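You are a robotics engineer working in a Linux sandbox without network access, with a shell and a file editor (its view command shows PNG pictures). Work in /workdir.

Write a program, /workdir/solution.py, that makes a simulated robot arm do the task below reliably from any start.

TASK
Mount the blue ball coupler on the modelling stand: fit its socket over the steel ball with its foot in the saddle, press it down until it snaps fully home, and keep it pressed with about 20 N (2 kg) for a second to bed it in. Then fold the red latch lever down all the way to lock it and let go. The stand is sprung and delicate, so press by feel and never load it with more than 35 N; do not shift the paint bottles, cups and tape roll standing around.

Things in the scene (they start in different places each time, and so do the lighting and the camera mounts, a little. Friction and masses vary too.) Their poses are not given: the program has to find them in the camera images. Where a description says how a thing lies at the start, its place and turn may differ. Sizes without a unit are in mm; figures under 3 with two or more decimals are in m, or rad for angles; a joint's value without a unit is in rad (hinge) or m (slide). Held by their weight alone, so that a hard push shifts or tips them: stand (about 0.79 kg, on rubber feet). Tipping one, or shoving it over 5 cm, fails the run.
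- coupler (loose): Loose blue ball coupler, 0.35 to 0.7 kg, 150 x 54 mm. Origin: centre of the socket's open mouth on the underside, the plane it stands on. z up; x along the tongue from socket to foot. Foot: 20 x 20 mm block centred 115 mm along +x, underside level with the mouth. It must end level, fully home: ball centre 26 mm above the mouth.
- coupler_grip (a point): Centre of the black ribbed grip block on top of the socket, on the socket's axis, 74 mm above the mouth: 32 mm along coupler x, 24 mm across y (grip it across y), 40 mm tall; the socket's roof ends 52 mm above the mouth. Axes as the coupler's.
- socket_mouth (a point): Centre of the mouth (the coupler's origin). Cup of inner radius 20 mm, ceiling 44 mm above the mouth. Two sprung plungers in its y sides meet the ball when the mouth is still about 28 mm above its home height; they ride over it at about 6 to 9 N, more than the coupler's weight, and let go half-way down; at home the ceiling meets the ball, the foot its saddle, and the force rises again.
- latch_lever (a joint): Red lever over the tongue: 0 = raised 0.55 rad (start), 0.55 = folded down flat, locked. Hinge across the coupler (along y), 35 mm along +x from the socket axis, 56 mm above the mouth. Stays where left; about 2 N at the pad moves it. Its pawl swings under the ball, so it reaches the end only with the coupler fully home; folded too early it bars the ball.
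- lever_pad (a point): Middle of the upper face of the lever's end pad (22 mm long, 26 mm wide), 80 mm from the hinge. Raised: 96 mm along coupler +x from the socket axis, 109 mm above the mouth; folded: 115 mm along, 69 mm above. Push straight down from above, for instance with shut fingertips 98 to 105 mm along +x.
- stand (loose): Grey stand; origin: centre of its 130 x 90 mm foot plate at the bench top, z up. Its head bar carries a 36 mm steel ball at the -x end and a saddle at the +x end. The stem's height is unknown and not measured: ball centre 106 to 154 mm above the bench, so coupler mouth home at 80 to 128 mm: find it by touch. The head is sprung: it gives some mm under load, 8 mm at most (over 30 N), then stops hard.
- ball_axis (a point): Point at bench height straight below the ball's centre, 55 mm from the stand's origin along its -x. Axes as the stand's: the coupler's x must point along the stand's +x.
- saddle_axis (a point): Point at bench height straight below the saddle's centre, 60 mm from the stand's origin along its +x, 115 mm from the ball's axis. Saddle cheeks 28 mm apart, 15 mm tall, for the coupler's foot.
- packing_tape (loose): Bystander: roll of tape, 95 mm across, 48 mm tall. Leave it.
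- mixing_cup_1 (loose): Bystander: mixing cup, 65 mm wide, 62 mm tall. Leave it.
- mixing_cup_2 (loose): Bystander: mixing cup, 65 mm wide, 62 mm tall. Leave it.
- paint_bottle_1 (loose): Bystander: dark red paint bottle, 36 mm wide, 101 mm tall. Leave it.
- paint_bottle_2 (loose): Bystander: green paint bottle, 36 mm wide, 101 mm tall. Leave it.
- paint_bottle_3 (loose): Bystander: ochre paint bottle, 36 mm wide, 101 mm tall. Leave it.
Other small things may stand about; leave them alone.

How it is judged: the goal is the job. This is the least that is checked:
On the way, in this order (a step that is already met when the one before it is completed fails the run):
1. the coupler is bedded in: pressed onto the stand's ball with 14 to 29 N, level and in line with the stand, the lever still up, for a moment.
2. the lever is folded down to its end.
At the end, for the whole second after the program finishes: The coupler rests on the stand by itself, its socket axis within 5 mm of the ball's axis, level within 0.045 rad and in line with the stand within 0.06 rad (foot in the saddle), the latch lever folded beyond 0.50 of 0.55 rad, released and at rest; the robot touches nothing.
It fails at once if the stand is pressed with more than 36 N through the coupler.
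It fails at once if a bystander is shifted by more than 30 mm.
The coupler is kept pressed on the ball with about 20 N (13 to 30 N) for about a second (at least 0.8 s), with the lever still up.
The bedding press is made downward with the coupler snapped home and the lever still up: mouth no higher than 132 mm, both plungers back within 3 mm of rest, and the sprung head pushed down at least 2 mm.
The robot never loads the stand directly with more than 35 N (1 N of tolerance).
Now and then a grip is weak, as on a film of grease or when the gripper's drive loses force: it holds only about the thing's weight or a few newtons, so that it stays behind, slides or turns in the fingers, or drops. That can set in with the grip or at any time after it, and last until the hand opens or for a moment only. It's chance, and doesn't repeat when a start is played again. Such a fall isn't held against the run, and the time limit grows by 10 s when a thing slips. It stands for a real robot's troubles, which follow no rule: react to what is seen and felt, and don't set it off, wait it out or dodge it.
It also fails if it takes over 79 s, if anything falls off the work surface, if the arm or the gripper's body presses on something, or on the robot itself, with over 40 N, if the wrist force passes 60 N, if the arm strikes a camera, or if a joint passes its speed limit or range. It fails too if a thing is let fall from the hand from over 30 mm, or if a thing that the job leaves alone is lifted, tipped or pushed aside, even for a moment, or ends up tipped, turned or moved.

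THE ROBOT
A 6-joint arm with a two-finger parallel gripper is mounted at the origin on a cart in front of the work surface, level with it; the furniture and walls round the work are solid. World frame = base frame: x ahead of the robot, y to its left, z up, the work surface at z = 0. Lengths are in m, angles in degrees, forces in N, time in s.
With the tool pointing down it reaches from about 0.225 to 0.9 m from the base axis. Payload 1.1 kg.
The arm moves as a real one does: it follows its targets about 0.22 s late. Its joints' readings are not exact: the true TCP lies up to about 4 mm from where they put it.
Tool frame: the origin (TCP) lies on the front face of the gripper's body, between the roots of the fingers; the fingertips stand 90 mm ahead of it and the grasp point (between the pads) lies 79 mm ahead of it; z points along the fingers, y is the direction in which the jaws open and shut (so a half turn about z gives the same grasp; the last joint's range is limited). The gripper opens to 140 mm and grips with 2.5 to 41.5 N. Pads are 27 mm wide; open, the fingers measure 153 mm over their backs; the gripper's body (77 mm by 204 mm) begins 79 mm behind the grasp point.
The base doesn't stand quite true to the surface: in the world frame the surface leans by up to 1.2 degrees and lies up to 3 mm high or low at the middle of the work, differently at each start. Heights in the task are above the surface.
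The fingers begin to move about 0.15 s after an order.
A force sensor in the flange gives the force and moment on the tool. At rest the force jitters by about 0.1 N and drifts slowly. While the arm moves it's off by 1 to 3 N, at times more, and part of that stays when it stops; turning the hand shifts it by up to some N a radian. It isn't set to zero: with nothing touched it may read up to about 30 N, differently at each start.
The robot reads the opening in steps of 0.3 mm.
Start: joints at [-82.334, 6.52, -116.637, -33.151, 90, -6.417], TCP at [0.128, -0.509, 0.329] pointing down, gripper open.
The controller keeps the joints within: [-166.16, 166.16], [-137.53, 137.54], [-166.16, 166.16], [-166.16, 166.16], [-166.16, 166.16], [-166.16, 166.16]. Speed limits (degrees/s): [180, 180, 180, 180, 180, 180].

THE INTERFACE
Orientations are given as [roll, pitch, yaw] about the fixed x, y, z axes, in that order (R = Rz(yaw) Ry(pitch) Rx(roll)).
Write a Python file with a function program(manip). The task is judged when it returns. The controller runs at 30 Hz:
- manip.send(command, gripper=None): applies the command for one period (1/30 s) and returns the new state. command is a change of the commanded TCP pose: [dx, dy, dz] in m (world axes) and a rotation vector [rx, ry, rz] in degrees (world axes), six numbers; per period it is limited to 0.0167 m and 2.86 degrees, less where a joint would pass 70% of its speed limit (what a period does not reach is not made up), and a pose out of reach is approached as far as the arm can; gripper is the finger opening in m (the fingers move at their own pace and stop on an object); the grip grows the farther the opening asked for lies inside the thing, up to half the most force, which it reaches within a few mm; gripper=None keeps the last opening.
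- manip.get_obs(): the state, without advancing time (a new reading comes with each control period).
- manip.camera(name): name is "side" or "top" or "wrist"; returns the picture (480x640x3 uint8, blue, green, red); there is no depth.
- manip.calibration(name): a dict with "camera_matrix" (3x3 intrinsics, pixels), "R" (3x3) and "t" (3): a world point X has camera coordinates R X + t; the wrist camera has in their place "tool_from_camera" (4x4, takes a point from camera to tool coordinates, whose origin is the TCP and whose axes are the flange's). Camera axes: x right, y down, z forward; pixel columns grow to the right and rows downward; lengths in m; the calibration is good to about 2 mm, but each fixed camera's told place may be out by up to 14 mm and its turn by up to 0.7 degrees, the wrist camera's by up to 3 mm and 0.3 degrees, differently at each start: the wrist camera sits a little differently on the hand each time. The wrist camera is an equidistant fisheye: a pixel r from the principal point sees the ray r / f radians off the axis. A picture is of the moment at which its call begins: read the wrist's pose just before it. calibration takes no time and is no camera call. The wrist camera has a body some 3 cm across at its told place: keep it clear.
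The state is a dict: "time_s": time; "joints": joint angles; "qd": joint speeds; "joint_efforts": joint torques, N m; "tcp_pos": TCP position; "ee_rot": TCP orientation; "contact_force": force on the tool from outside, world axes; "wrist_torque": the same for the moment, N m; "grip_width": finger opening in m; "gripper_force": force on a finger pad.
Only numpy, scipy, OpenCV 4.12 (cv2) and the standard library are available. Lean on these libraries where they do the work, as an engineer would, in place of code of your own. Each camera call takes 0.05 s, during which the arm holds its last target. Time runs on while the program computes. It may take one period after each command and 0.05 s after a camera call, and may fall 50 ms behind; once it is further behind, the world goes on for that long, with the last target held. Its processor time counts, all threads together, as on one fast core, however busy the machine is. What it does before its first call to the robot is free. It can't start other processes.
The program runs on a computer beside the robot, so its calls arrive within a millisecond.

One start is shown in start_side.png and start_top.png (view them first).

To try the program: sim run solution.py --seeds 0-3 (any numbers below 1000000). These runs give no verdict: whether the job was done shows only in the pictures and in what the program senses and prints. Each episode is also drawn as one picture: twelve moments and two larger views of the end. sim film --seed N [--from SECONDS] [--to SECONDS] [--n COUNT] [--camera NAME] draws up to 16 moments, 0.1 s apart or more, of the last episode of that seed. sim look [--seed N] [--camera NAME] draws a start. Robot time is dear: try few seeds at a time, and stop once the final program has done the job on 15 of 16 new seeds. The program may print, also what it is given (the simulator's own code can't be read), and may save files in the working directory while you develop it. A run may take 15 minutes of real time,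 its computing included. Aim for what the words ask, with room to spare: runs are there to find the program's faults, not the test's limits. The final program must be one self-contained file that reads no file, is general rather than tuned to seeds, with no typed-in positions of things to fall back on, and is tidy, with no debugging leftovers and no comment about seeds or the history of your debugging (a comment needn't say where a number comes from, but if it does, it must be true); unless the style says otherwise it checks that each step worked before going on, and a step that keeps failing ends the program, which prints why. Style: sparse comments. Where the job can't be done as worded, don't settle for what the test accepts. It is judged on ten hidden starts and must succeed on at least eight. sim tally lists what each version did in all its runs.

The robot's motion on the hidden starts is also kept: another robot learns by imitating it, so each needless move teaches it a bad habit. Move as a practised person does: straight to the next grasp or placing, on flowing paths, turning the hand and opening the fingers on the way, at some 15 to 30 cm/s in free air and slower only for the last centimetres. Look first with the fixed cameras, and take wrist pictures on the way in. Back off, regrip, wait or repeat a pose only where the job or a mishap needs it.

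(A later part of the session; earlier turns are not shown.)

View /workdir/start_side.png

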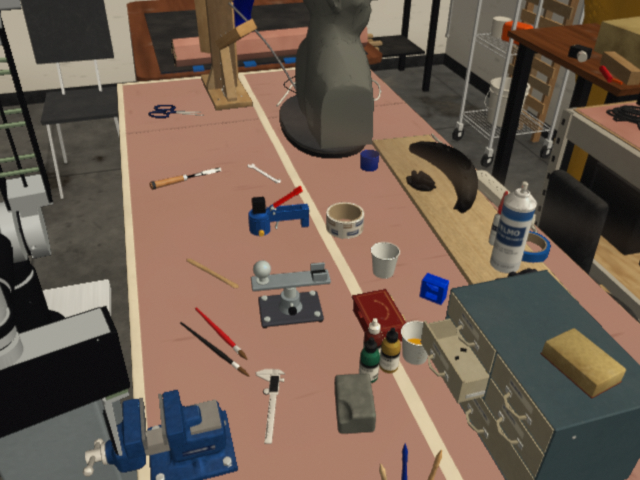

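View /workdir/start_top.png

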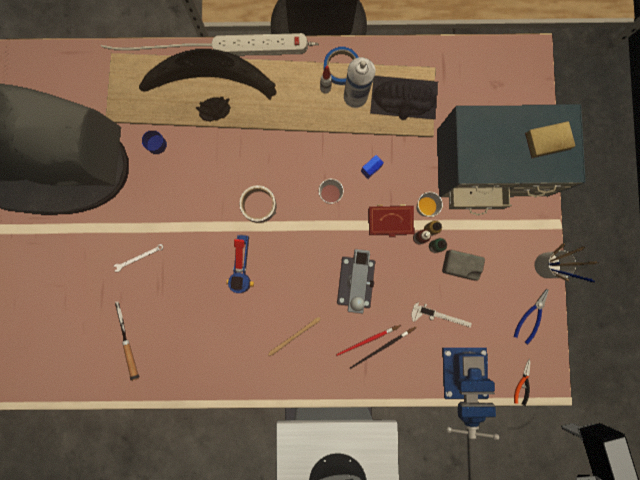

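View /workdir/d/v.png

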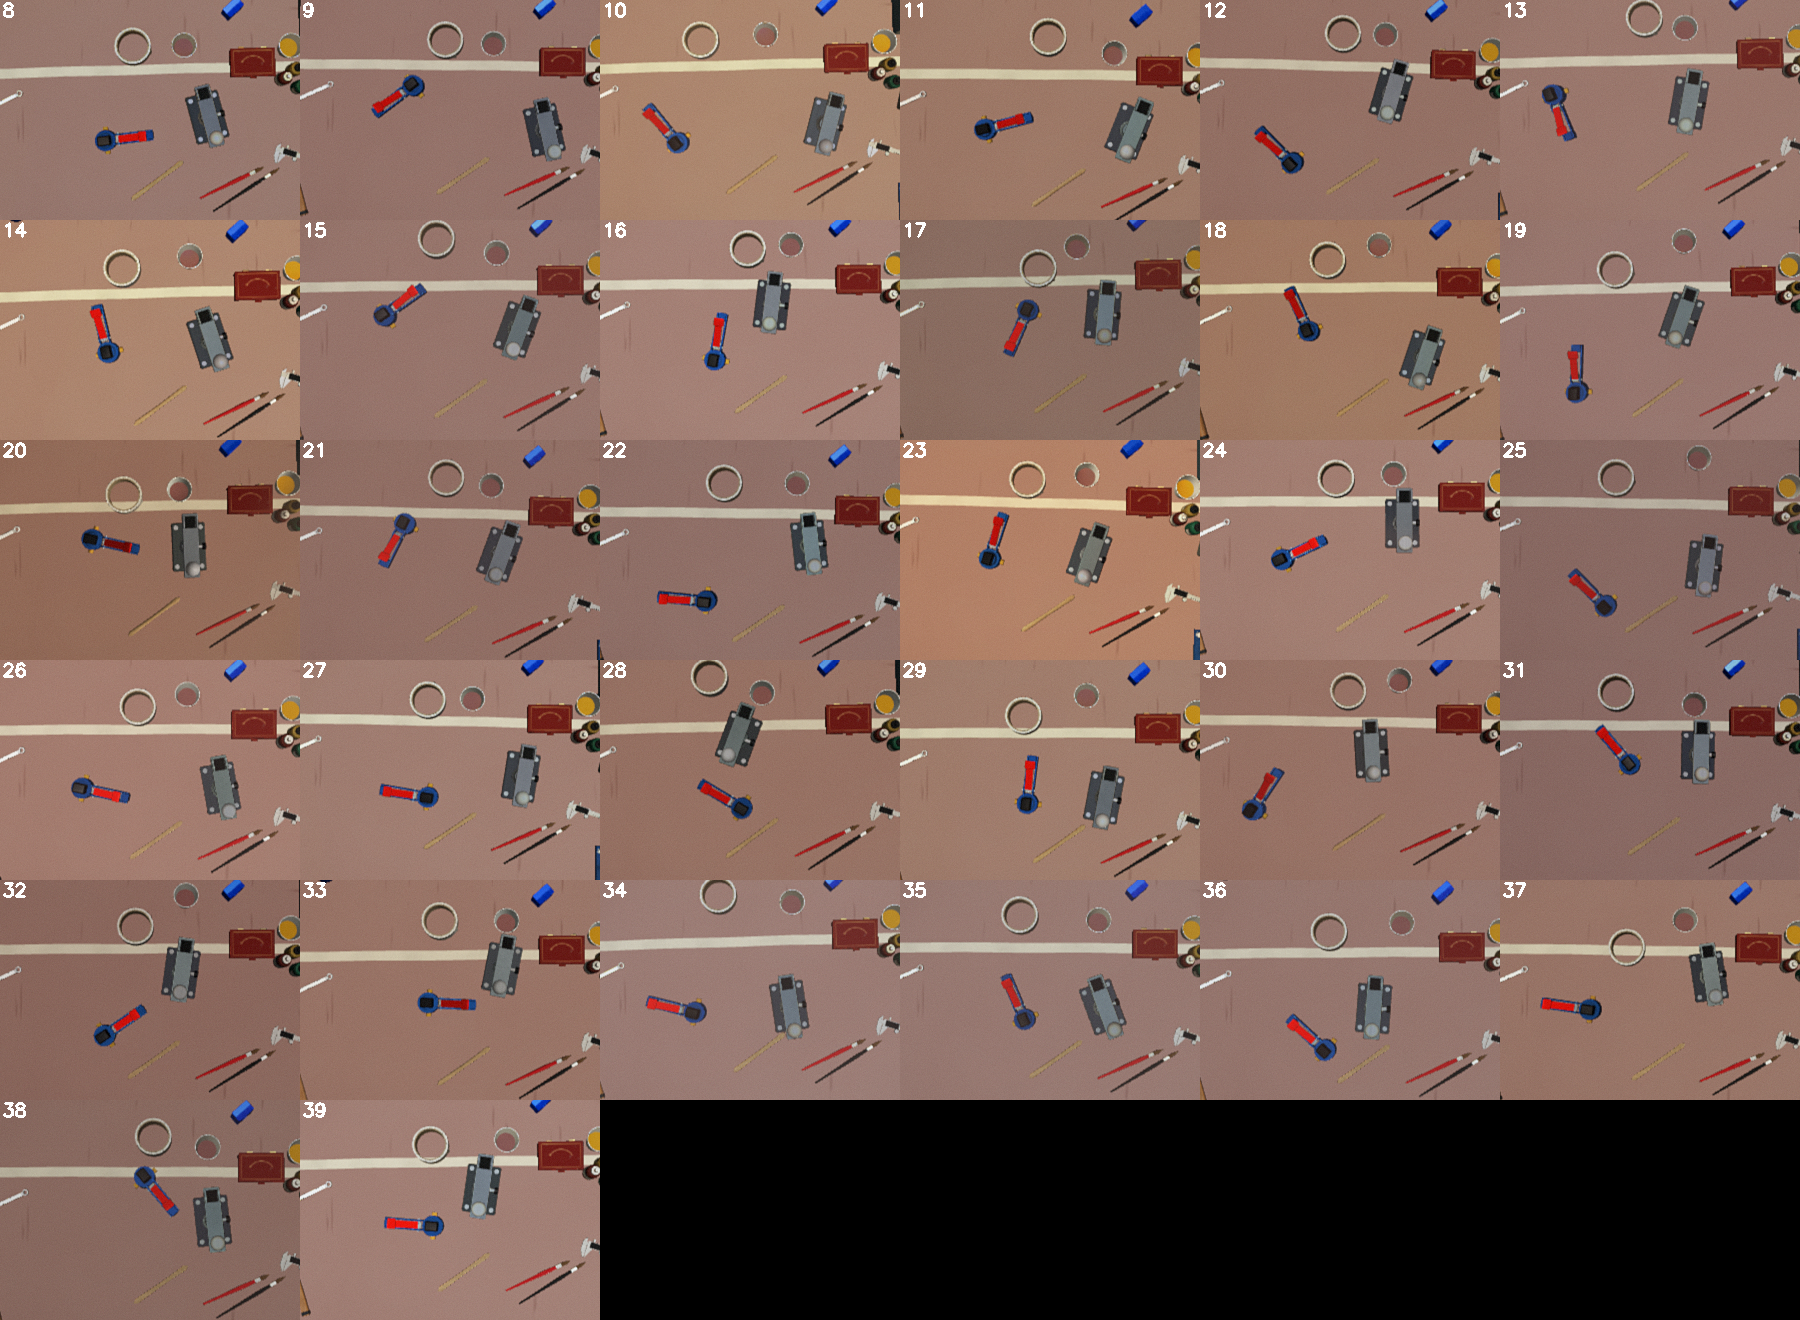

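```bash
cd /workdir; cat > vis.py <<'E'
"""Mount the ball coupler on the modelling stand, bed it in and fold the latch lever."""
import time
from collections import namedtuple

import cv2
import numpy as np
from scipy.spatial.transform import Rotation

cv2.setNumThreads(1)
MM = 1e-3


def pose(p=(0, 0, 0), rotvec=(0, 0, 0)):
    T = np.eye(4)
    T[:3, :3] = Rotation.from_rotvec(rotvec).as_matrix()
    T[:3, 3] = p
    return T


def apply(T, points):
    return np.asarray(points) @ T[:3, :3].T + T[:3, 3]


def heading(T):
    return np.arctan2(T[1, 0], T[0, 0])


def wrap(angle):
    return (angle + np.pi) % (2 * np.pi) - np.pi


inv, norm = np.linalg.inv, np.linalg.norm

# ---------------------------------------------------------------- shapes (mm)

# Mix of blue, green and red that falls on crossing a part's outline outwards; ANY takes any contrast.
RED, BLUE, BRASS = (-.5, -.5, 1), (.7, 0, -.7), (-1, .5, .5)
DARK, LIGHT, ANY = (-.4, -.4, -.4), (.4, .4, .4), (0, 0, 0)

# edges: rows of point, tangent and the normals of the two faces that meet there.
Part = namedtuple("Part", "planes edges colour moving")


def prism(outline, z0, z1, colour=None, moving=False, frame=np.eye(4), spacing=4):
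    """Convex part with an anticlockwise outline. One without a colour only hides others."""
    a = np.c_[outline, np.zeros(len(outline))]
    side = np.roll(a, -1, 0) - a
    length = norm(side, axis=1)
    along, up = side / length[:, None], np.array([0., 0, 1])
    out = np.cross(along, up)
    ticks = lambda size: (np.arange(max(1, size // spacing)) + .5) / max(1, size // spacing)
    edges = []
    for i in range(len(a)):
        for z, cap in ((z0, -up), (z1, up)):
            edges += [[a[i] + s * side[i] + z * up, along[i], out[i], cap] for s in ticks(length[i])]
        edges += [[a[i] + (z0 + s * (z1 - z0)) * up, up, out[i], out[i - 1]] for s in ticks(z1 - z0)]
    edges = np.array(edges) @ frame[:3, :3].T
    edges[:, 0] = (edges[:, 0] + frame[:3, 3]) * MM
    normals = np.r_[out, [up, -up]] @ frame[:3, :3].T
    offsets = np.r_[(out * a).sum(1), z1, -z0] + normals @ frame[:3, 3]
    return Part(np.c_[normals, offsets * MM], edges, colour, moving)


def box(x0, x1, y0, y1, z0, z1, *args, **kwargs):
    y0, y1 = sorted((y0, y1))
    return prism([(x0, y0), (x1, y0), (x1, y1), (x0, y1)], z0, z1, *args, **kwargs)


def circle(x, y, radius, count):
    a = np.arange(count) * 2 * np.pi / count
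    return np.c_[x + radius * np.cos(a), y + radius * np.sin(a)]


def cylinder(x, y, radius, z0, z1, *args, **kwargs):
    count = 32 if radius > 15 else 12
    return prism(circle(x, y, radius / np.cos(np.pi / count), count), z0, z1, *args, **kwargs)


class Model:
    """Convex parts, some of them carried by one joint, and perhaps a ball at the origin."""

    def __init__(self, parts, joint=lambda q: np.eye(4), ball=0.):
        self.parts, self.joint, self.ball = parts, joint, ball
        self.planes = np.concatenate([p.planes for p in parts])
        self.first = np.cumsum([0] + [len(p.planes) for p in parts[:-1]])
        self.plane_moves = np.concatenate([[p.moving] * len(p.planes) for p in parts])
        self.edges = np.concatenate([p.edges for p in parts])
        self.owner = np.concatenate([[i] * len(p.edges) for i, p in enumerate(parts)])
        self.moves = np.array([p.moving for p in parts])[self.owner]
        self.drawn = np.array([p.colour is not None for p in parts])[self.owner]
        self.colours = np.array([p.colour or ANY for p in parts])[self.owner]

    def place(self, points, moves, q):
        return np.where(moves[:, None], apply(self.joint(q), points), points)

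    def hides(self, eye, points, q=0., owner=None):
        """Which of the points lie behind a part, other than their own, as seen from the eye."""
        planes = self.planes * [1, 1, 1, -1]
        planes = np.where(self.plane_moves[:, None], planes @ inv(self.joint(q)), planes)
        rays = eye - points
        rays /= norm(rays, axis=1)[:, None]
        slope = rays @ planes[:, :3].T
        reach = -(points @ planes[:, :3].T + planes[:, 3]) / np.where(slope == 0, 1e-12, slope)
        enter = np.maximum.reduceat(np.where(slope < 0, reach, 2 * MM), self.first, axis=1)
        leave = np.minimum.reduceat(np.where(slope >= 0, reach, 1.), self.first, axis=1)
        hit = enter < leave
        if owner is not None:
            hit[np.arange(len(points)), owner] = False
        ahead = -(points * rays).sum(1)
        return hit.any(1) | ((ahead > 0) & (norm(points + ahead[:, None] * rays, axis=1) < self.ball))

    def outline(self, eye, q):
        """Visible outline: points, points a step along it, points a step outside it, joint flags, colours."""
        point, tangent, n1, n2 = self.edges.transpose(1, 0, 2)
        ray = np.where(self.moves[:, None], apply(inv(self.joint(q)), eye), eye) - point
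        i = np.flatnonzero(self.drawn & ((ray * n1).sum(1) * (ray * n2).sum(1) < 0))
        i = i[~self.hides(eye, self.place(point[i], self.moves[i], q), q, self.owner[i])]
        rows = [point[i], point[i] + MM * tangent[i], point[i] + MM * (n1[i] + n2[i]), self.moves[i], self.colours[i]]
        if self.ball:
            w, sine = eye / norm(eye), self.ball / norm(eye)
            u = np.cross(w, [1, 0, 0])
            out = circle(0, 0, 1, 72) @ [u, np.cross(w, u)] / norm(u)
            rim = self.ball * (sine * w + np.sqrt(1 - sine ** 2) * out)
            extra = [rim, rim + MM * np.cross(w, out), rim + MM * out, np.zeros(72, bool), np.zeros((72, 3))]
            rows = [np.concatenate(pair) for pair in zip(rows, extra)]
        return rows


HINGE = np.array([35., 0, 56])
LEVER_TRAVEL = 0.55
ALONG_Y = pose(rotvec=(np.pi / 2, 0, 0))
RAISED = pose(HINGE, (0, -LEVER_TRAVEL, 0))
#MODELS
CD = dict(r=27, top=52, pz=16, py=36, pr=5, gx=16, gy=12, gz=94, ri=9, ro=12, rz0=26, rz1=48, rx=125, fx=105, a0=10, aw=9, az0=5, az1=11, p0=69, p1=91, pw=13, pz0=5, pz1=13, hy=17, hr=3, hz=56, hx=35)
def coupler_model(r, top, pz, py, pr, gx, gy, gz, ri, ro, rz0, rz1, rx, fx, a0, aw, az0, az1, p0, p1, pw, pz0, pz1, hy, hr, hz, hx):
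  return Model(
    [cylinder(0, 0, r, 0, top, BLUE), box(-gx, gx, -gy, gy, 54, gz, DARK),
     box(fx, rx, -10, 10, 0, rz1, BLUE),
     cylinder(0, pz, pr, -py, py, BRASS, frame=ALONG_Y), cylinder(hx, hz, hr, -hy, hy, LIGHT, frame=ALONG_Y),
     box(a0, 70, -aw, aw, az0, az1, RED, True, RAISED), box(p0, p1, -pw, pw, pz0, pz1, RED, True, RAISED, 2.5)]
    + [box(24, rx, ri * s, ro * s, rz0, rz1, BLUE) for s in (-1, 1)],
    joint=lambda q: pose(HINGE * MM, (0, q, 0)) @ pose(-HINGE * MM))
SD = dict(b0=-22, b1=137, bw=19, bz0=-36, bz1=-27, l=15, lw=12.6, lz=-26, cw=18, cz=-12, pl=65, pw=45, pz0=3, pz1=11, sx=52, sy=33, sr=6, sz=14, br=18)
def stand_model(b0,b1,bw,bz0,bz1,l,lw,lz,cw,cz,pl,pw,pz0,pz1,sx,sy,sr,sz,br):
  return Model(
    [box(b0, b1, -bw, bw, bz0, bz1, ANY), box(115-l, 115+l, -lw, lw, lz-.5, lz, DARK, spacing=2.5),
     box(55-pl, 55+pl, -pw, pw, pz0, pz1, DARK, True, spacing=6), cylinder(55, 0, 20, 10, 50, None, True)]
    + [box(100, 130, 14 * s, cw * s, -26, cz, ANY) for s in (-1, 1)]
    + [cylinder(55+x, y, sr, sz-1, sz, LIGHT, True) for x in (-sx, sx) for y in (-sy, sy)],
    joint=lambda height: pose((0, 0, -height)), ball=br * MM)
COUPLER=coupler_model(**CD); STAND=stand_model(**SD)
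#ENDMODELS
BODY = Model([box(-41, 41, -110, 110, -50, 2)])
FINGER = Model([box(-15, 15, -1, 12, 55, 92), box(-20, 20, -1, 22, 0, 55)])

# ---------------------------------------------------------------- vision

Estimate = namedtuple("Estimate", "T q match count")


class View:
    """A picture with its camera. `hand` is the tool pose and finger opening for a wrist picture."""

    def __init__(self, image, calibration, hand=None):
        self.image = cv2.GaussianBlur(image.astype(np.float32), (0, 0), .7)
        self.K, self.hand = calibration["camera_matrix"], hand
        if hand:
            self.from_world = inv(hand[0] @ calibration["tool_from_camera"])
        else:
            self.from_world = np.r_[np.c_[calibration["R"], calibration["t"]], [[0, 0, 0, 1]]]
        self.eye = inv(self.from_world)[:3, 3]

    def project(self, points):
        c = apply(self.from_world, points)
        if self.hand:
            r = np.hypot(c[..., 0], c[..., 1]) + 1e-12
            scale = np.arctan2(r, c[..., 2]) / r
        else:
            scale = 1 / c[..., 2]
        return c[..., :2] * scale[..., None] * np.diag(self.K)[:2] + self.K[:2, 2]

    def sees(self, points):
        pixels = self.project(points)
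        seen = ((pixels > 4) & (pixels < np.array(self.image.shape[1::-1]) - 5)).all(1)
        if self.hand:
            local = apply(inv(self.hand[0]), np.r_[[self.eye], points])
            seen &= ~BODY.hides(local[0], local[1:])
            for side in (-1, 1):
                finger = local * [1, side, 1] - [0, self.hand[1] / 2, 0]
                seen &= ~FINGER.hides(finger[0], finger[1:])
        return seen

    def sample(self, pixels):
        return cv2.remap(self.image, pixels.astype(np.float32), None, cv2.INTER_LINEAR)


def ramp(value, low, high):
    return np.clip((value - low) / (high - low), 0, 1)


def shade(name, bgr):
    b, g, r = cv2.split(bgr + 4)
    top = np.maximum(np.maximum(b, g), r)
    if name == "red":
        return ramp((r - np.maximum(g, b)) / top, .42, .6)
    if name == "blue":
        return ramp((b - r) / top, .25, .45)
    if name == "black":
        return ramp(top, 70, 45) * ramp(abs(b - r), 30, 15) * (top > 4)
    grey = ramp((r - g) / top, .14, .07) * ramp(abs(b - r) / top, .33, .22) * (top > 4)
    return grey * ramp(top, 65, 105) if name == "pale" else grey


def patch(x0, x1, y0, y1, nx, ny):
    return np.array([(x, y) for x in np.linspace(x0, x1, nx) for y in np.linspace(y0, y1, ny)])


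# Layers of shade, height above the model's origin, weight and points, all in mm.
COUPLER_MARKS = [("black", 90, 1, patch(-9, 9, -6, 6, 3, 2)), ("blue", 45, 1, circle(0, 0, 22, 12)),
                 ("blue", 45, -1, circle(0, 0, 42, 12)[1:]), ("red", 80, 1, patch(45, 65, -4, 4, 3, 2)),
                 ("red", 105, 1, patch(80, 100, -6, 6, 3, 2)), ("red", 95, -1, patch(50, 110, -22, 22, 5, 2))]
STAND_MARKS = [("pale", 0, 1, circle(0, 0, 11, 8)), ("pale", -26, 1, patch(25, 90, -12, 12, 6, 2)),
               ("black", -26, 1, patch(106, 124, -6, 6, 3, 2)),
               ("grey", -26, -1, np.r_[patch(-36, 152, -12, 12, 2, 3), patch(-20, 135, -34, 34, 2, 2)]),
               ("grey", None, 1, patch(0, 110, -36, 36, 6, 2)), ("grey", None, -1, patch(0, 110, -58, 58, 6, 2))]


def search(view, marks, centre, span, yaws, heights, cell, pause):
    """Best level pose of a marked template near `centre`, and its score (1 at best)."""
    pad = int(.17 / cell)
    nx, ny = (2 * int(s / cell) + 1 for s in span)
    xs, ys = (c + cell * (np.arange(n + 2 * pad) - pad - n // 2) for c, n in zip(centre, (nx, ny)))
    grid = np.stack(np.meshgrid(xs, ys, [0.], indexing="ij"), -1)[:, :, 0]
    best = (-np.inf, None)
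    for height in heights:
        layers = []
        for name, z, weight, points in marks:
            grid[..., 2] = .01 if z is None else height + z * MM
            layers.append(shade(name, view.sample(view.project(grid))) * np.float32(weight / len(points)))
            pause()
        for yaw in yaws:
            turn = pose(rotvec=(0, 0, yaw))[:2, :2].T * MM / cell
            score = np.zeros((nx, ny), np.float32)
            for layer, (*_, points) in zip(layers, marks):
                for i, j in np.rint(points @ turn).astype(int) + pad:
                    score += layer[i:i + nx, j:j + ny]
            i, j = np.unravel_index(score.argmax(), score.shape)
            if score[i, j] > best[0]:
                best = score[i, j], pose((xs[i + pad], ys[j + pad], height), (0, 0, yaw))
            pause()
    return best[1], best[0] / sum(max(m[2], 0) for m in marks)


def match_edges(view, model, T, q, reach):
    """Pair the model's outline with nearby picture edges: offsets in pixels, Jacobian, found flags."""
    point, along, outside, moves, colours = model.outline(apply(inv(T), view.eye), q)
    seen = view.sees(apply(T, model.place(point, moves, q)))
    if not seen.any():
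        return np.zeros(0), np.zeros((0, 7)), np.zeros(0, bool)
    point, along, outside, moves, colours = (a[seen] for a in (point, along, outside, moves, colours))
    draw = lambda p, T=T, q=q: view.project(apply(T, model.place(p, moves, q)))
    pixel = draw(point)
    tangent = draw(along) - pixel
    tangent /= norm(tangent, axis=1)[:, None] + 1e-9
    normal = tangent[:, ::-1] * [1, -1]
    normal *= np.sign(((draw(outside) - pixel) * normal).sum(1))[:, None]

    steps = np.arange(-reach - 1, reach + 1.1, .5)
    line = pixel[:, None] + steps[:, None] * normal[:, None]
    profile = sum(view.sample(line + s * tangent[:, None]) for s in (-1, 0, 1)) / 3
    fall = profile[:, :-2] - profile[:, 2:]
    edge = np.where(colours.any(1)[:, None], (fall * colours[:, None]).sum(2), norm(fall, axis=2) * .6)
    before, here, after, steps = edge[:, :-2], edge[:, 1:-1], edge[:, 2:], steps[2:-2]
    peak = (here >= before) & (here > after) & (here > 3)
    k = (peak * np.sqrt(abs(here)) * np.exp(-(steps / reach) ** 2)).argmax(1)
    at = np.arange(len(k)), k
    offset = steps[k] + .25 * (before[at] - after[at]) / np.minimum((before + after - 2 * here)[at], -1e-6)

    e = 1e-5
    shifted = [draw(point, T @ pose(d[:3], d[3:6]), q + d[6]) for d in e * np.eye(7)]
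    return offset, np.einsum("knc,nc->nk", shifted - pixel, normal) / e, peak[at]


def fit(views, model, T, q, sigma, reaches, pause):
    """Refine pose and joint value on picture edges; `sigma` is how far each of the seven may stray."""
    strayed, prior = np.zeros(7), 4 / np.square(sigma)
    for reach in reaches:
        pairs = []
        for view in views:
            pairs.append(match_edges(view, model, T, q, reach))
            pause()
        offset, J, found = (np.concatenate(a) for a in zip(*pairs))
        offset, J, step = offset[found], J[found], np.zeros(7)
        for scale in (.6 * reach, .35 * reach, .2 * reach, .2 * reach):
            weight = 1 / (1 + ((offset - J @ step) / scale) ** 2)
            step = np.linalg.solve((J.T * weight) @ J + np.diag(prior), (J.T * weight) @ offset - prior * strayed)
        T, q, strayed = T @ pose(step[:3], step[3:6]), q + step[6], strayed + step
    count = int((abs(offset - J @ step) < 1).sum())
    return Estimate(T, q, count / max(len(found), 1), count)
E
cat > tv.py <<'E'
from vis import *
import pickle
np.set_printoptions(precision=2,suppress=True,linewidth=170)
def toolT(o):
    T=np.eye(4);T[:3,:3]=Rotation.from_euler('xyz',o['ee_rot'],degrees=True).as_matrix();T[:3,3]=o['tcp_pos'];return T
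nop=lambda:None
def desc(e): return '%s rpy %s q %.4f m %.2f n %d'%(e.T[:3,3]*1e3,Rotation.from_matrix(e.T[:3,:3]).as_euler('xyz',degrees=True),e.q,e.match,e.count)
def overlay(v,model,T,q,s=3,size=(200,260)):
    p,_,_,mv,_=model.outline(apply(inv(T),v.eye),q);X=apply(T,model.place(p,mv,q));px=v.project(X[v.sees(X)])
    c=px.mean(0) if len(px) else np.array([320,240]);x=int(np.clip(c[0]-size[0]/2,0,640-size[0]));y=int(np.clip(c[1]-size[1]/2,0,480-size[1]))
    im=cv2.resize((255*(v.image[y:y+size[1],x:x+size[0]]/255)**.7).astype('uint8'),None,fx=s,fy=s,interpolation=cv2.INTER_CUBIC)
    for u in (px-[x,y]+.5)*s-.5: cv2.circle(im,(int(u[0]*8),int(u[1]*8)),10,(0,255,0),-1,cv2.LINE_AA,3)
    return im
def grid(I,n):
    I=I+[I[0]*0]*(-len(I)%n);return np.vstack([np.hstack(I[i:i+n]) for i in range(0,len(I),n)])
def shapefit(maker,D,groups,sigma,fixed=(),it=5):
    D=dict(D);D0=dict(D);keys=[k for k in D if k not in fixed]
    for _ in range(it):
        M=maker(**D);Ms=[maker(**{**D,k:D[k]+1e-3}) for k in keys];H=np.eye(len(keys))*.5;g=-.5*np.array([D[k]-D0[k] for k in keys])
        for G in groups:
            e=fit(G[0],M,G[1],G[2],sigma,(3,3),nop);G[1]=e.T;G[2]=e.q if M.ball else 0.
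            A=[];r=[]
            for v in G[0]:
                off,J,f=match_edges(v,M,e.T,e.q,3);cols=[]
                for m in Ms:
                    o2,_,f2=match_edges(v,m,e.T,e.q,3) if len(m.edges)==len(M.edges) else (off,0,f)
                    cols.append(np.zeros(len(off)) if len(o2)!=len(off) else None)
                    if cols[-1] is None:
                        eye=apply(inv(e.T),v.eye);ps=[]
                        for mm in (M,m):
                            p,a,o,mv,_=mm.outline(eye,e.q);s=v.sees(apply(e.T,mm.place(p,mv,e.q)));ps.append([v.project(apply(e.T,mm.place(z[s],mv[s],e.q))) for z in (p,a,o)])
                        p,a,o=ps[0];t=a-p;t/=norm(t,axis=1)[:,None];n=t[:,::-1]*[1,-1];n*=np.sign(((o-p)*n).sum(1))[:,None]
                        c=((ps[1][0]-p)*n).sum(1)/1e-3;cols[-1]=np.where(abs(c)<10,c,0)
                A.append(np.c_[J,np.array(cols).T][f]);r.append(off[f])
            A=np.concatenate(A);r=np.concatenate(r);w=1/(1+(r/.6)**2);HH=(A.T*w)@A;gg=(A.T*w)@r;HH[:7,:7]+=np.diag(4/np.square(sigma))
            S=HH[7:,:7]@inv(HH[:7,:7]);H+=HH[7:,7:]-S@HH[:7,7:];g+=gg[7:]-S@gg[:7]
        d=np.linalg.solve(H,g)
        for k,x in zip(keys,d): D[k]=round(float(D[k]+x),2)
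    return D
if __name__=='__main__':
    log,pics,cal=pickle.load(open('d/ex1.pkl','rb'))
    V=[View(p[2],cal,(toolT(p[1]),p[1]['grip_width'])) for p in pics]
    out=[];GS=[];GC=[]
    for i in (1,2,3,4,5):
        t=time.time();T,s=search(V[i],STAND_MARKS,(.61,.02),(.04,.04),np.radians(np.arange(-31,-14,4)),(.112,.13,.148),.003,nop);t1=time.time()
        e=fit([V[i]],STAND,T,T[2,3],[.02,.02,.03,.015,.015,.1,.03],(10,7,5,3,3),nop);print(i,T[:3,3],round(s,2),desc(e),round(t1-t,3),round(time.time()-t1,3));out.append(overlay(V[i],STAND,e.T,e.q,2,(250,260)));GS.append([[V[i]],e.T,e.q])
    for i in (5,6,7,8):
        t=time.time();T,s=search(V[i],COUPLER_MARKS,(.475,.275),(.04,.04),np.radians(np.arange(62,88,4)),(0,),.003,nop);t1=time.time()
        e=fit([V[i]],COUPLER,T,0,[.02,.02,.01,.015,.015,.1,.002],(10,7,5,3,3),nop);print(i,T[:3,3],round(s,2),desc(e),round(t1-t,3),round(time.time()-t1,3));out.append(overlay(V[i],COUPLER,e.T,e.q,2,(250,260)));GC.append([[V[i]],e.T,e.q])
    cv2.imwrite('d/v.png',grid(out,4))
    print(shapefit(stand_model,SD,GS,[.02,.02,.03,.015,.015,.1,.03],fixed=('lz','pz1','pl')))
    print(shapefit(coupler_model,CD,GC,[.02,.02,.01,.015,.015,.1,.002],fixed=('top','pz1')))
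E
OMP_NUM_THREADS=1 python3 tv.py
```

View /workdir/d/v.png

```text
1 [0.6  0.04 0.13] 0.84 [595.19  33.39 135.51] rpy [ -0.08   0.14 -22.07] q 0.1276 m 0.69 n 201 0.047 0.024
2 [0.59 0.03 0.11] 0.96 [595.22  32.37 136.94] rpy [  0.74  -0.14 -21.75] q 0.1335 m 0.83 n 289 0.051 0.024
3 [0.59 0.02 0.11] 0.87 [595.56  32.03 135.8 ] rpy [  0.82  -0.05 -21.4 ] q 0.1336 m 0.83 n 194 0.048 0.021
4 [0.59 0.03 0.13] 0.96 [597.39  32.88 136.58] rpy [  0.89  -0.36 -21.81] q 0.1353 m 0.80 n 258 0.045 0.025
5 [0.59 0.03 0.13] 0.71 [596.14  31.   135.45] rpy [  0.69  -0.17 -21.5 ] q 0.1349 m 0.72 n 162 0.042 0.02
5 [0.47 0.27 0.  ] 0.9 [465.63 276.04  12.81] rpy [-0.06 -0.44 74.69] q 0.0000 m 0.55 n 96 0.013 0.021
6 [0.47 0.27 0.  ] 0.98 [465.96 275.13   1.18] rpy [-0.2  -0.64 73.8 ] q -0.0000 m 0.68 n 148 0.017 0.022
7 [0.46 0.27 0.  ] 0.96 [465.94 274.91   5.59] rpy [ 0.01 -0.62 73.85] q 0.0000 m 0.59 n 130 0.016 0.021
8 [0.47 0.28 0.  ] 0.95 [466.23 277.06   4.2 ] rpy [-0.32  0.13 74.11] q 0.0000 m 0.53 n 135 0.017 0.023
{'b0': -22.47, 'b1': 136.66, 'bw': 19.16, 'bz0': -33.92, 'bz1': -29.91, 'l': 15.53, 'lw': 12.8, 'lz': -26, 'cw': 17.87, 'cz': -10.9, 'pl': 65, 'pw': 44.92, 'pz0': 4.31, 'pz1': 11, 'sx': 52.3, 'sy': 33.23, 'sr': 6.02, 'sz': 17.33, 'br': 18.17}
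Traceback (most recent call last):
  File "/workdir/tv.py", line 52, in <module>
    print(shapefit(coupler_model,CD,GC,[.02,.02,.01,.015,.015,.1,.002],fixed=('top','pz1')))
          ~~~~~~~~^^^^^^^^^^^^^^^^^^^^^^^^^^^^^^^^^^^^^^^^^^^^^^^^^^^^^^^^^^^^^^^^^^^^^^^^^
  File "/workdir/tv.py", line 33, in shapefit
    c=((ps[1][0]-p)*n).sum(1)/1e-3;cols[-1]=np.where(abs(c)<10,c,0)
        ~~~~~~~~^~
ValueError: operands could not be broadcast together with shapes (173,2) (175,2)
```

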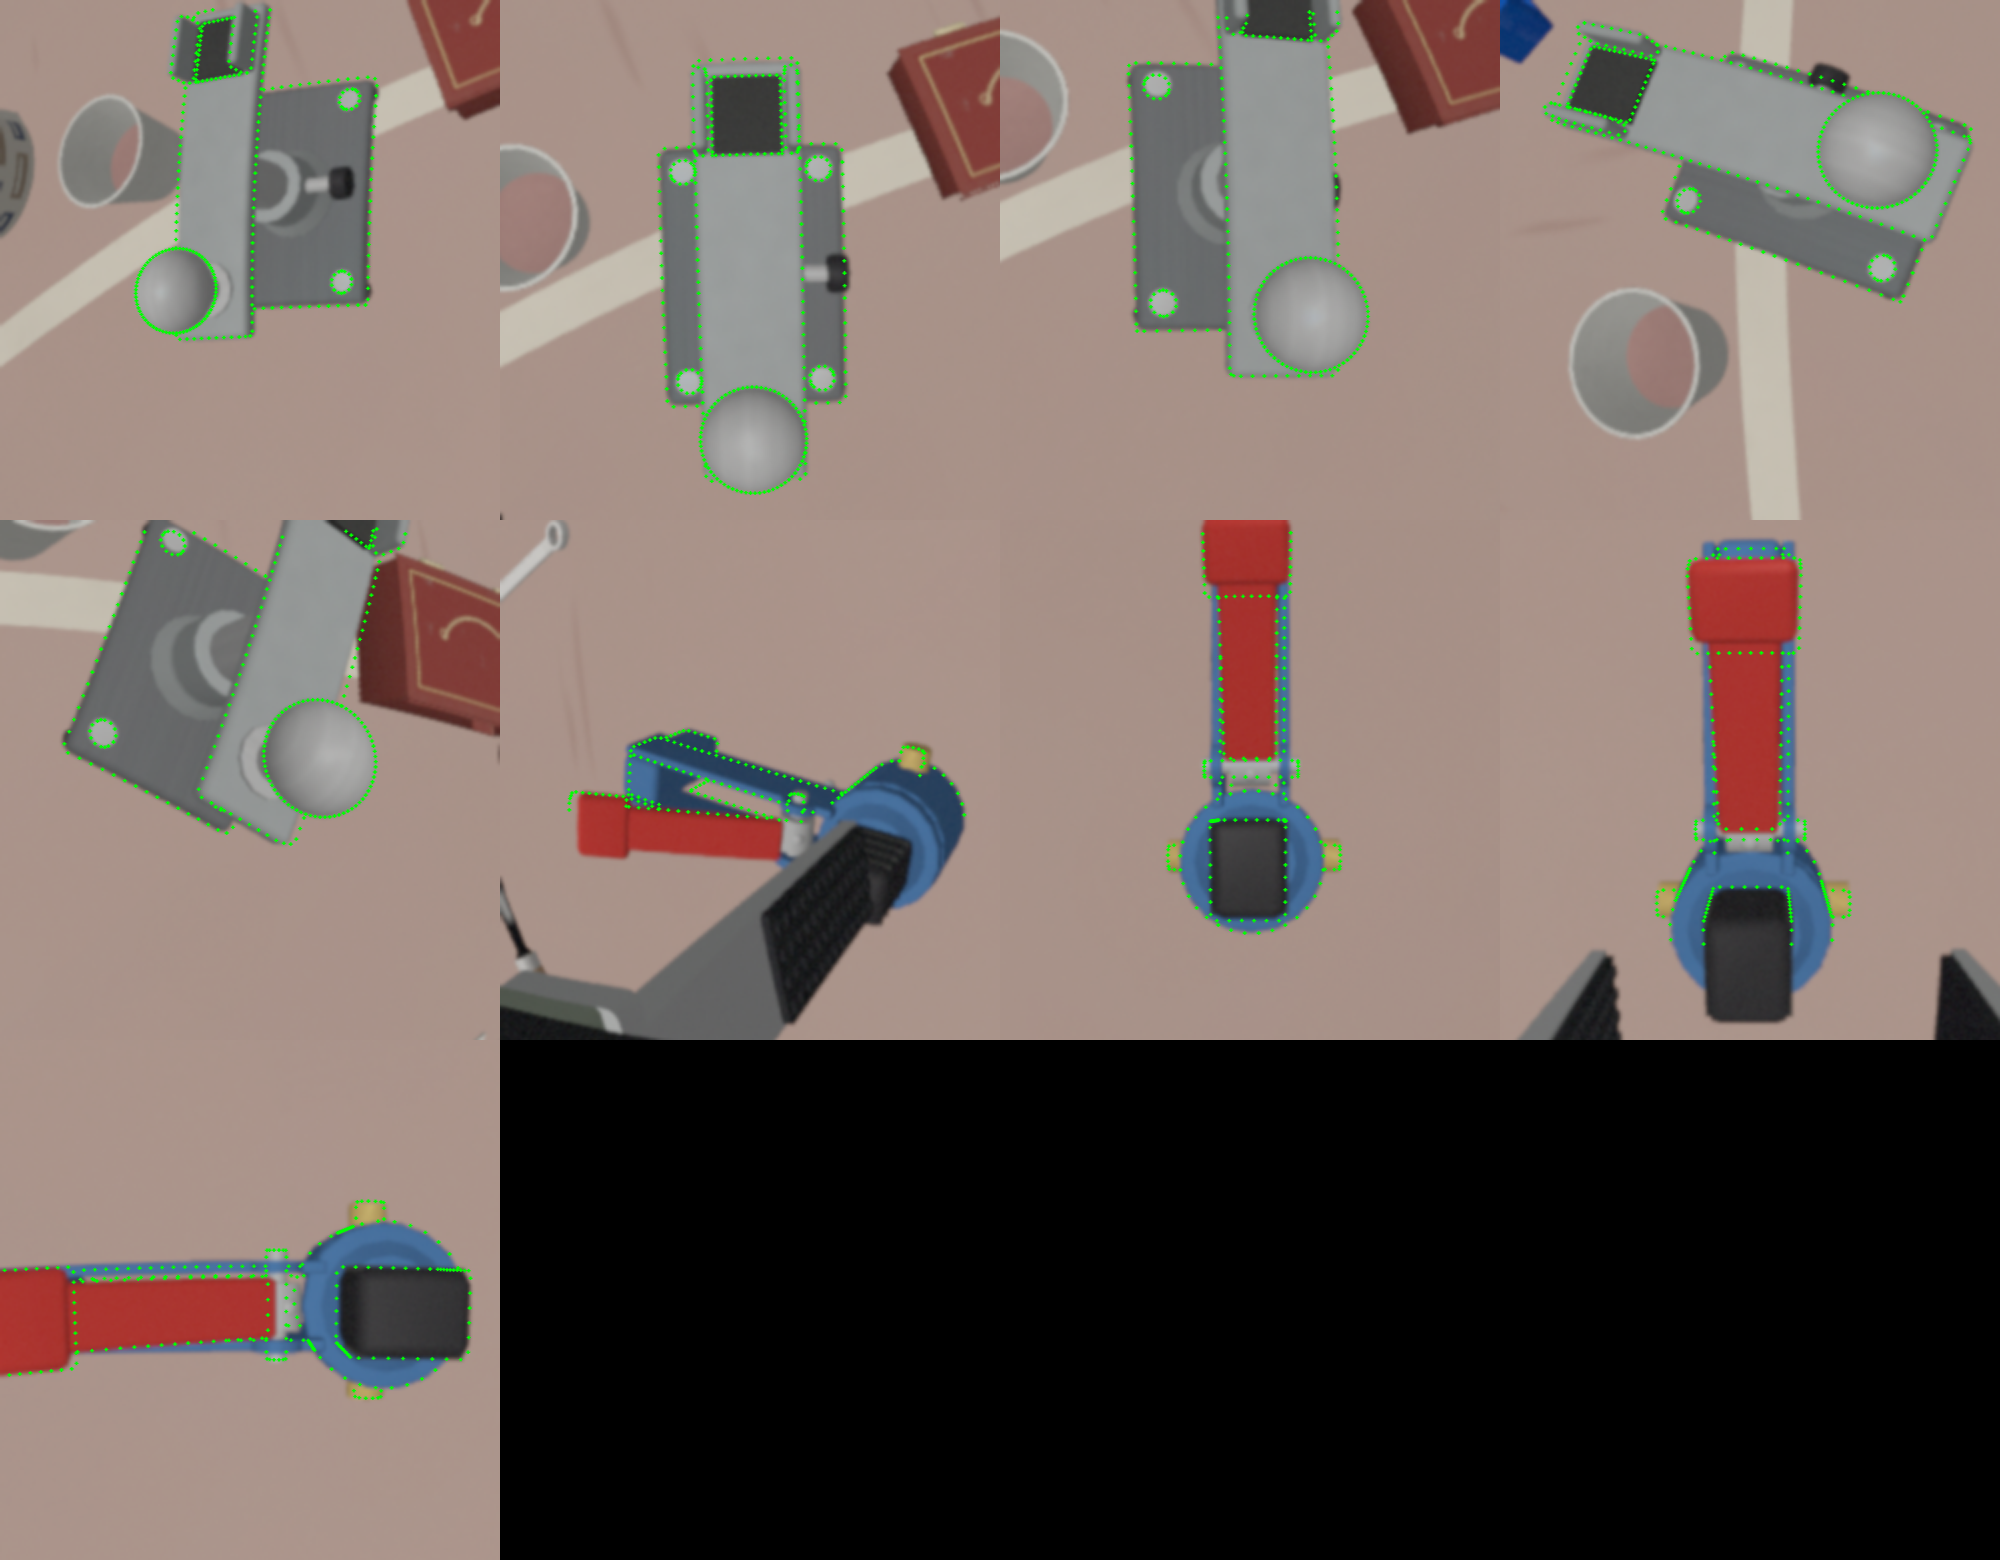

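```bash
cd /workdir; python3 - <<'E'
s=open('vis.py').read()
s=s.replace("box(-41, 41, -110, 110, -50, 2)","box(-41, 41, -110, 110, -80, -43)").replace("box(-20, 20, -1, 22, 0, 55)","box(-20, 20, -1, 22, -45, 55)")
s=s.replace("SD = dict(b0=-22, b1=137, bw=19, bz0=-36, bz1=-27, l=15, lw=12.6, lz=-26, cw=18, cz=-12, pl=65, pw=45, pz0=3, pz1=11, sx=52, sy=33, sr=6, sz=14, br=18)","SD = dict(b0=-22.4, b1=136.8, bw=19.2, bz0=-34, bz1=-29.5, l=15.5, lw=12.8, lz=-26, cw=17.9, cz=-11, pl=65, pw=45, pz0=4.3, pz1=11, sx=52.3, sy=33.2, sr=6, sz=16.5, br=18.1)")
s=s.replace("rx=125,","rx=127,").replace("p0=69, p1=91, pw=13, pz0=5, pz1=13","p0=69, p1=91, pw=13, pz0=8, pz1=13")
open('vis.py','w').write(s)
s=open('tv.py').read()
s=s.replace("                        p,a,o=ps[0];","                        if len(ps[0][0])!=len(ps[1][0]): cols[-1]=np.zeros(len(off));continue\n                        p,a,o=ps[0];")
s=s.replace("""    print(shapefit(coupler_model,CD,GC,[.02,.02,.01,.015,.015,.1,.002],fixed=('top','pz1')))""","""    GC=[[V[5:9],GC[2][1],0.]];D=shapefit(coupler_model,CD,GC,[.02,.02,.01,.015,.015,.1,.002],fixed=('top',),it=8);print(D);M=coupler_model(**D)
    out=[]
    for i in (5,6,7,8):
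        e=fit([V[i]],M,GC[0][1],0,[.02,.02,.01,.015,.015,.1,.002],(5,3,3),nop);print(desc(e));out.append(overlay(V[i],M,e.T,e.q,3,(300,280)))
    cv2.imwrite('d/v.png',grid(out,2))""")
open('tv.py','w').write(s)
E
OMP_NUM_THREADS=1 python3 tv.py
cat > tt.py <<'E'
from tv import *
import glob
D=[pickle.load(open(f,'rb')) for f in sorted(glob.glob('d/start*'))]
cal=D[0]['top_cal'];out=[]
for im in [d['top'] for d in D]+[cv2.imread('pics/look_%d.png'%i) for i in list(range(1,7))+list(range(13,45))]:
    v=View(im,cal);t=time.time()
    C,a=search(v,COUPLER_MARKS,(.55,0.05),(.3,.45),np.radians(np.arange(0,360,8)),(0,),.004,nop)
    S,b=search(v,STAND_MARKS,(.55,0.05),(.3,.45),np.radians(np.arange(0,360,8)),(.13,),.004,nop)
    print(C[:2,3],round(np.degrees(heading(C))),round(a,2),S[:2,3],round(np.degrees(heading(S))),round(b,2),round(time.time()-t,2),round(norm(C[:2,3]-S[:2,3]),3))
E
OMP_NUM_THREADS=1 python3 tt.py
```

View /workdir/d/v.png

```text
1 [0.6  0.04 0.13] 0.84 [595.46  33.87 135.38] rpy [  0.33   0.02 -21.87] q 0.1330 m 0.79 n 229 0.056 0.029
2 [0.59 0.03 0.11] 0.96 [595.18  32.42 136.66] rpy [  0.77  -0.17 -21.76] q 0.1352 m 0.87 n 301 0.062 0.028
3 [0.59 0.02 0.11] 0.87 [595.62  32.17 136.28] rpy [  0.83  -0.08 -21.62] q 0.1346 m 0.92 n 215 0.053 0.024
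4 [0.59 0.03 0.13] 0.96 [597.53  32.64 135.51] rpy [  0.94  -0.19 -21.82] q 0.1340 m 0.87 n 278 0.05 0.027
5 [0.59 0.03 0.13] 0.71 [596.24  30.49 134.62] rpy [  1.08   0.04 -21.68] q 0.1346 m 0.96 n 216 0.045 0.024
5 [0.47 0.27 0.  ] 0.9 [463.87 278.07   5.8 ] rpy [-0.13  0.17 74.97] q 0.0001 m 0.51 n 124 0.018 0.023
6 [0.47 0.27 0.  ] 0.98 [465.94 275.13   1.28] rpy [-0.18 -0.62 73.81] q -0.0000 m 0.69 n 149 0.018 0.023
7 [0.46 0.27 0.  ] 0.96 [465.96 275.41   3.81] rpy [ 0.21  0.02 74.18] q 0.0000 m 0.64 n 157 0.017 0.024
8 [0.47 0.28 0.  ] 0.95 [466.52 277.19   5.21] rpy [-0.43  0.18 74.03] q 0.0000 m 0.51 n 129 0.02 0.024
{'b0': -22.71, 'b1': 136.79, 'bw': 19.3, 'bz0': -32.55, 'bz1': -30.42, 'l': 15.64, 'lw': 12.82, 'lz': -26, 'cw': 17.93, 'cz': -10.74, 'pl': 65, 'pw': 44.9, 'pz0': 5.67, 'pz1': 11, 'sx': 52.18, 'sy': 33.17, 'sr': 6.0, 'sz': 18.27, 'br': 18.13}
{'r': 26.4, 'top': 52, 'pz': 13.64, 'py': 35.17, 'pr': 6.02, 'gx': 14.82, 'gy': 11.82, 'gz': 94.28, 'ri': 9.5, 'ro': 13.8, 'rz0': 30.2, 'rz1': 53.2, 'rx': 123.82, 'fx': 106.03, 'a0': 8.38, 'aw': 9.16, 'az0': 7.89, 'az1': 9.17, 'p0': 70.17, 'p1': 90.38, 'pw': 12.33, 'pz0': 8.16, 'pz1': 10.47, 'hy': 16.78, 'hr': 1.9, 'hz': 56.56, 'hx': 35.03}
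[465.33 276.99   8.99] rpy [ 0.44 -1.07 74.39] q 0.0001 m 0.76 n 185
[466.21 276.82   9.45] rpy [ 0.22 -1.39 74.08] q -0.0000 m 0.88 n 201
[466.55 277.28   8.98] rpy [ 0.24 -1.53 74.16] q -0.0000 m 0.85 n 209
[466.2  279.12   8.23] rpy [ 0.29 -1.49 74.2 ] q -0.0001 m 0.79 n 211
[0.47 0.28] 72 0.97 [0.6  0.03] -24 0.97 0.15 0.276
[0.61 0.37] 176 0.99 [0.56 0.05] 24 0.91 0.16 0.328
[0.57 0.3 ] 80 0.91 [0.56 0.04] -16 0.95 0.15 0.26
[0.53 0.15] 120 0.84 [ 0.49 -0.03] 0 0.98 0.16 0.184
[0.41 0.24] -16 1.0 [0.6  0.05] -16 0.95 0.15 0.266
[0.52 0.32] -168 0.91 [0.54 0.13] -8 0.95 0.15 0.193
[0.57 0.27] -16 0.86 [0.49 0.01] -8 0.99 0.15 0.275
[0.64 0.21] -160 0.95 [0.51 0.07] -16 0.98 0.15 0.19
[0.49 0.25] -80 0.86 [ 0.5  -0.02] 16 1.0 0.11 0.276
[0.63 0.24] 128 1.0 [ 0.46 -0.11] 8 0.98 0.1 0.392
[0.49 0.33] 40 0.85 [ 0.48 -0.04] -16 0.99 0.12 0.368
[0.52 0.31] -72 0.94 [ 0.47 -0.05] -24 1.0 0.11 0.364
[0.43 0.29] 48 0.95 [0.56 0.05] -16 0.96 0.11 0.276
[0.61 0.39] -160 0.83 [0.53 0.05] -8 0.94 0.11 0.348
[0.51 0.25] 16 0.98 [ 0.49 -0.03] 16 1.0 0.1 0.281
[0.61 0.32] -56 0.77 [ 0.52 -0.01] -24 0.99 0.1 0.34
[0.49 0.23] -8 0.97 [0.58 0.09] -8 0.98 0.1 0.165
[0.62 0.2 ] 160 0.92 [0.56 0.01] -8 0.94 0.11 0.202
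[0.57 0.25] 24 0.99 [ 0.45 -0.03] -16 1.0 0.1 0.31
[0.41 0.33] 0 0.89 [0.55 0.08] -16 0.93 0.1 0.286
[0.6  0.29] -104 0.97 [0.52 0.03] 8 0.91 0.1 0.275
[0.64 0.26] 152 0.8 [0.51 0.04] -24 0.89 0.11 0.26
[0.43 0.26] 80 0.9 [ 0.53 -0.02] 8 0.95 0.11 0.295
[0.55 0.3 ] -16 0.98 [0.51 0.06] -24 0.95 0.1 0.239
[0.54 0.32] -64 0.95 [0.59 0.  ] 0 0.96 0.11 0.323
[0.43 0.26] 40 0.93 [0.47 0.01] -8 0.97 0.11 0.257
[0.53 0.32] -104 0.8 [ 0.47 -0.05] 8 1.0 0.14 0.372
[0.5 0.2] 80 1.0 [ 0.5  -0.03] -8 1.0 0.16 0.236
[0.47 0.17] 56 1.0 [0.6  0.19] -16 0.95 0.15 0.134
[0.48 0.2 ] -8 1.0 [0.44 0.01] -8 1.0 0.15 0.196
[0.47 0.39] -32 0.92 [0.56 0.08] 8 0.93 0.15 0.33
[0.59 0.19] 40 0.92 [0.56 0.01] 0 0.99 0.15 0.182
[0.45 0.26] -56 1.0 [0.56 0.07] -8 0.98 0.15 0.22
[0.54 0.2 ] -96 0.93 [0.57 0.02] -8 0.94 0.15 0.186
[0.51 0.29] 72 0.78 [0.47 0.03] 8 0.93 0.15 0.259
[0.49 0.21] 24 0.78 [ 0.47 -0.01] 16 0.95 0.15 0.217
[0.42 0.21] 48 0.96 [0.47 0.09] -8 0.99 0.15 0.127
[0.52 0.3 ] 80 1.0 [ 0.55 -0.02] 8 0.98 0.14 0.322
[0.66 0.16] -144 0.95 [ 0.49 -0.03] 8 1.0 0.14 0.249
[0.53 0.19] 88 0.86 [0.57 0.07] -8 0.96 0.15 0.126
```

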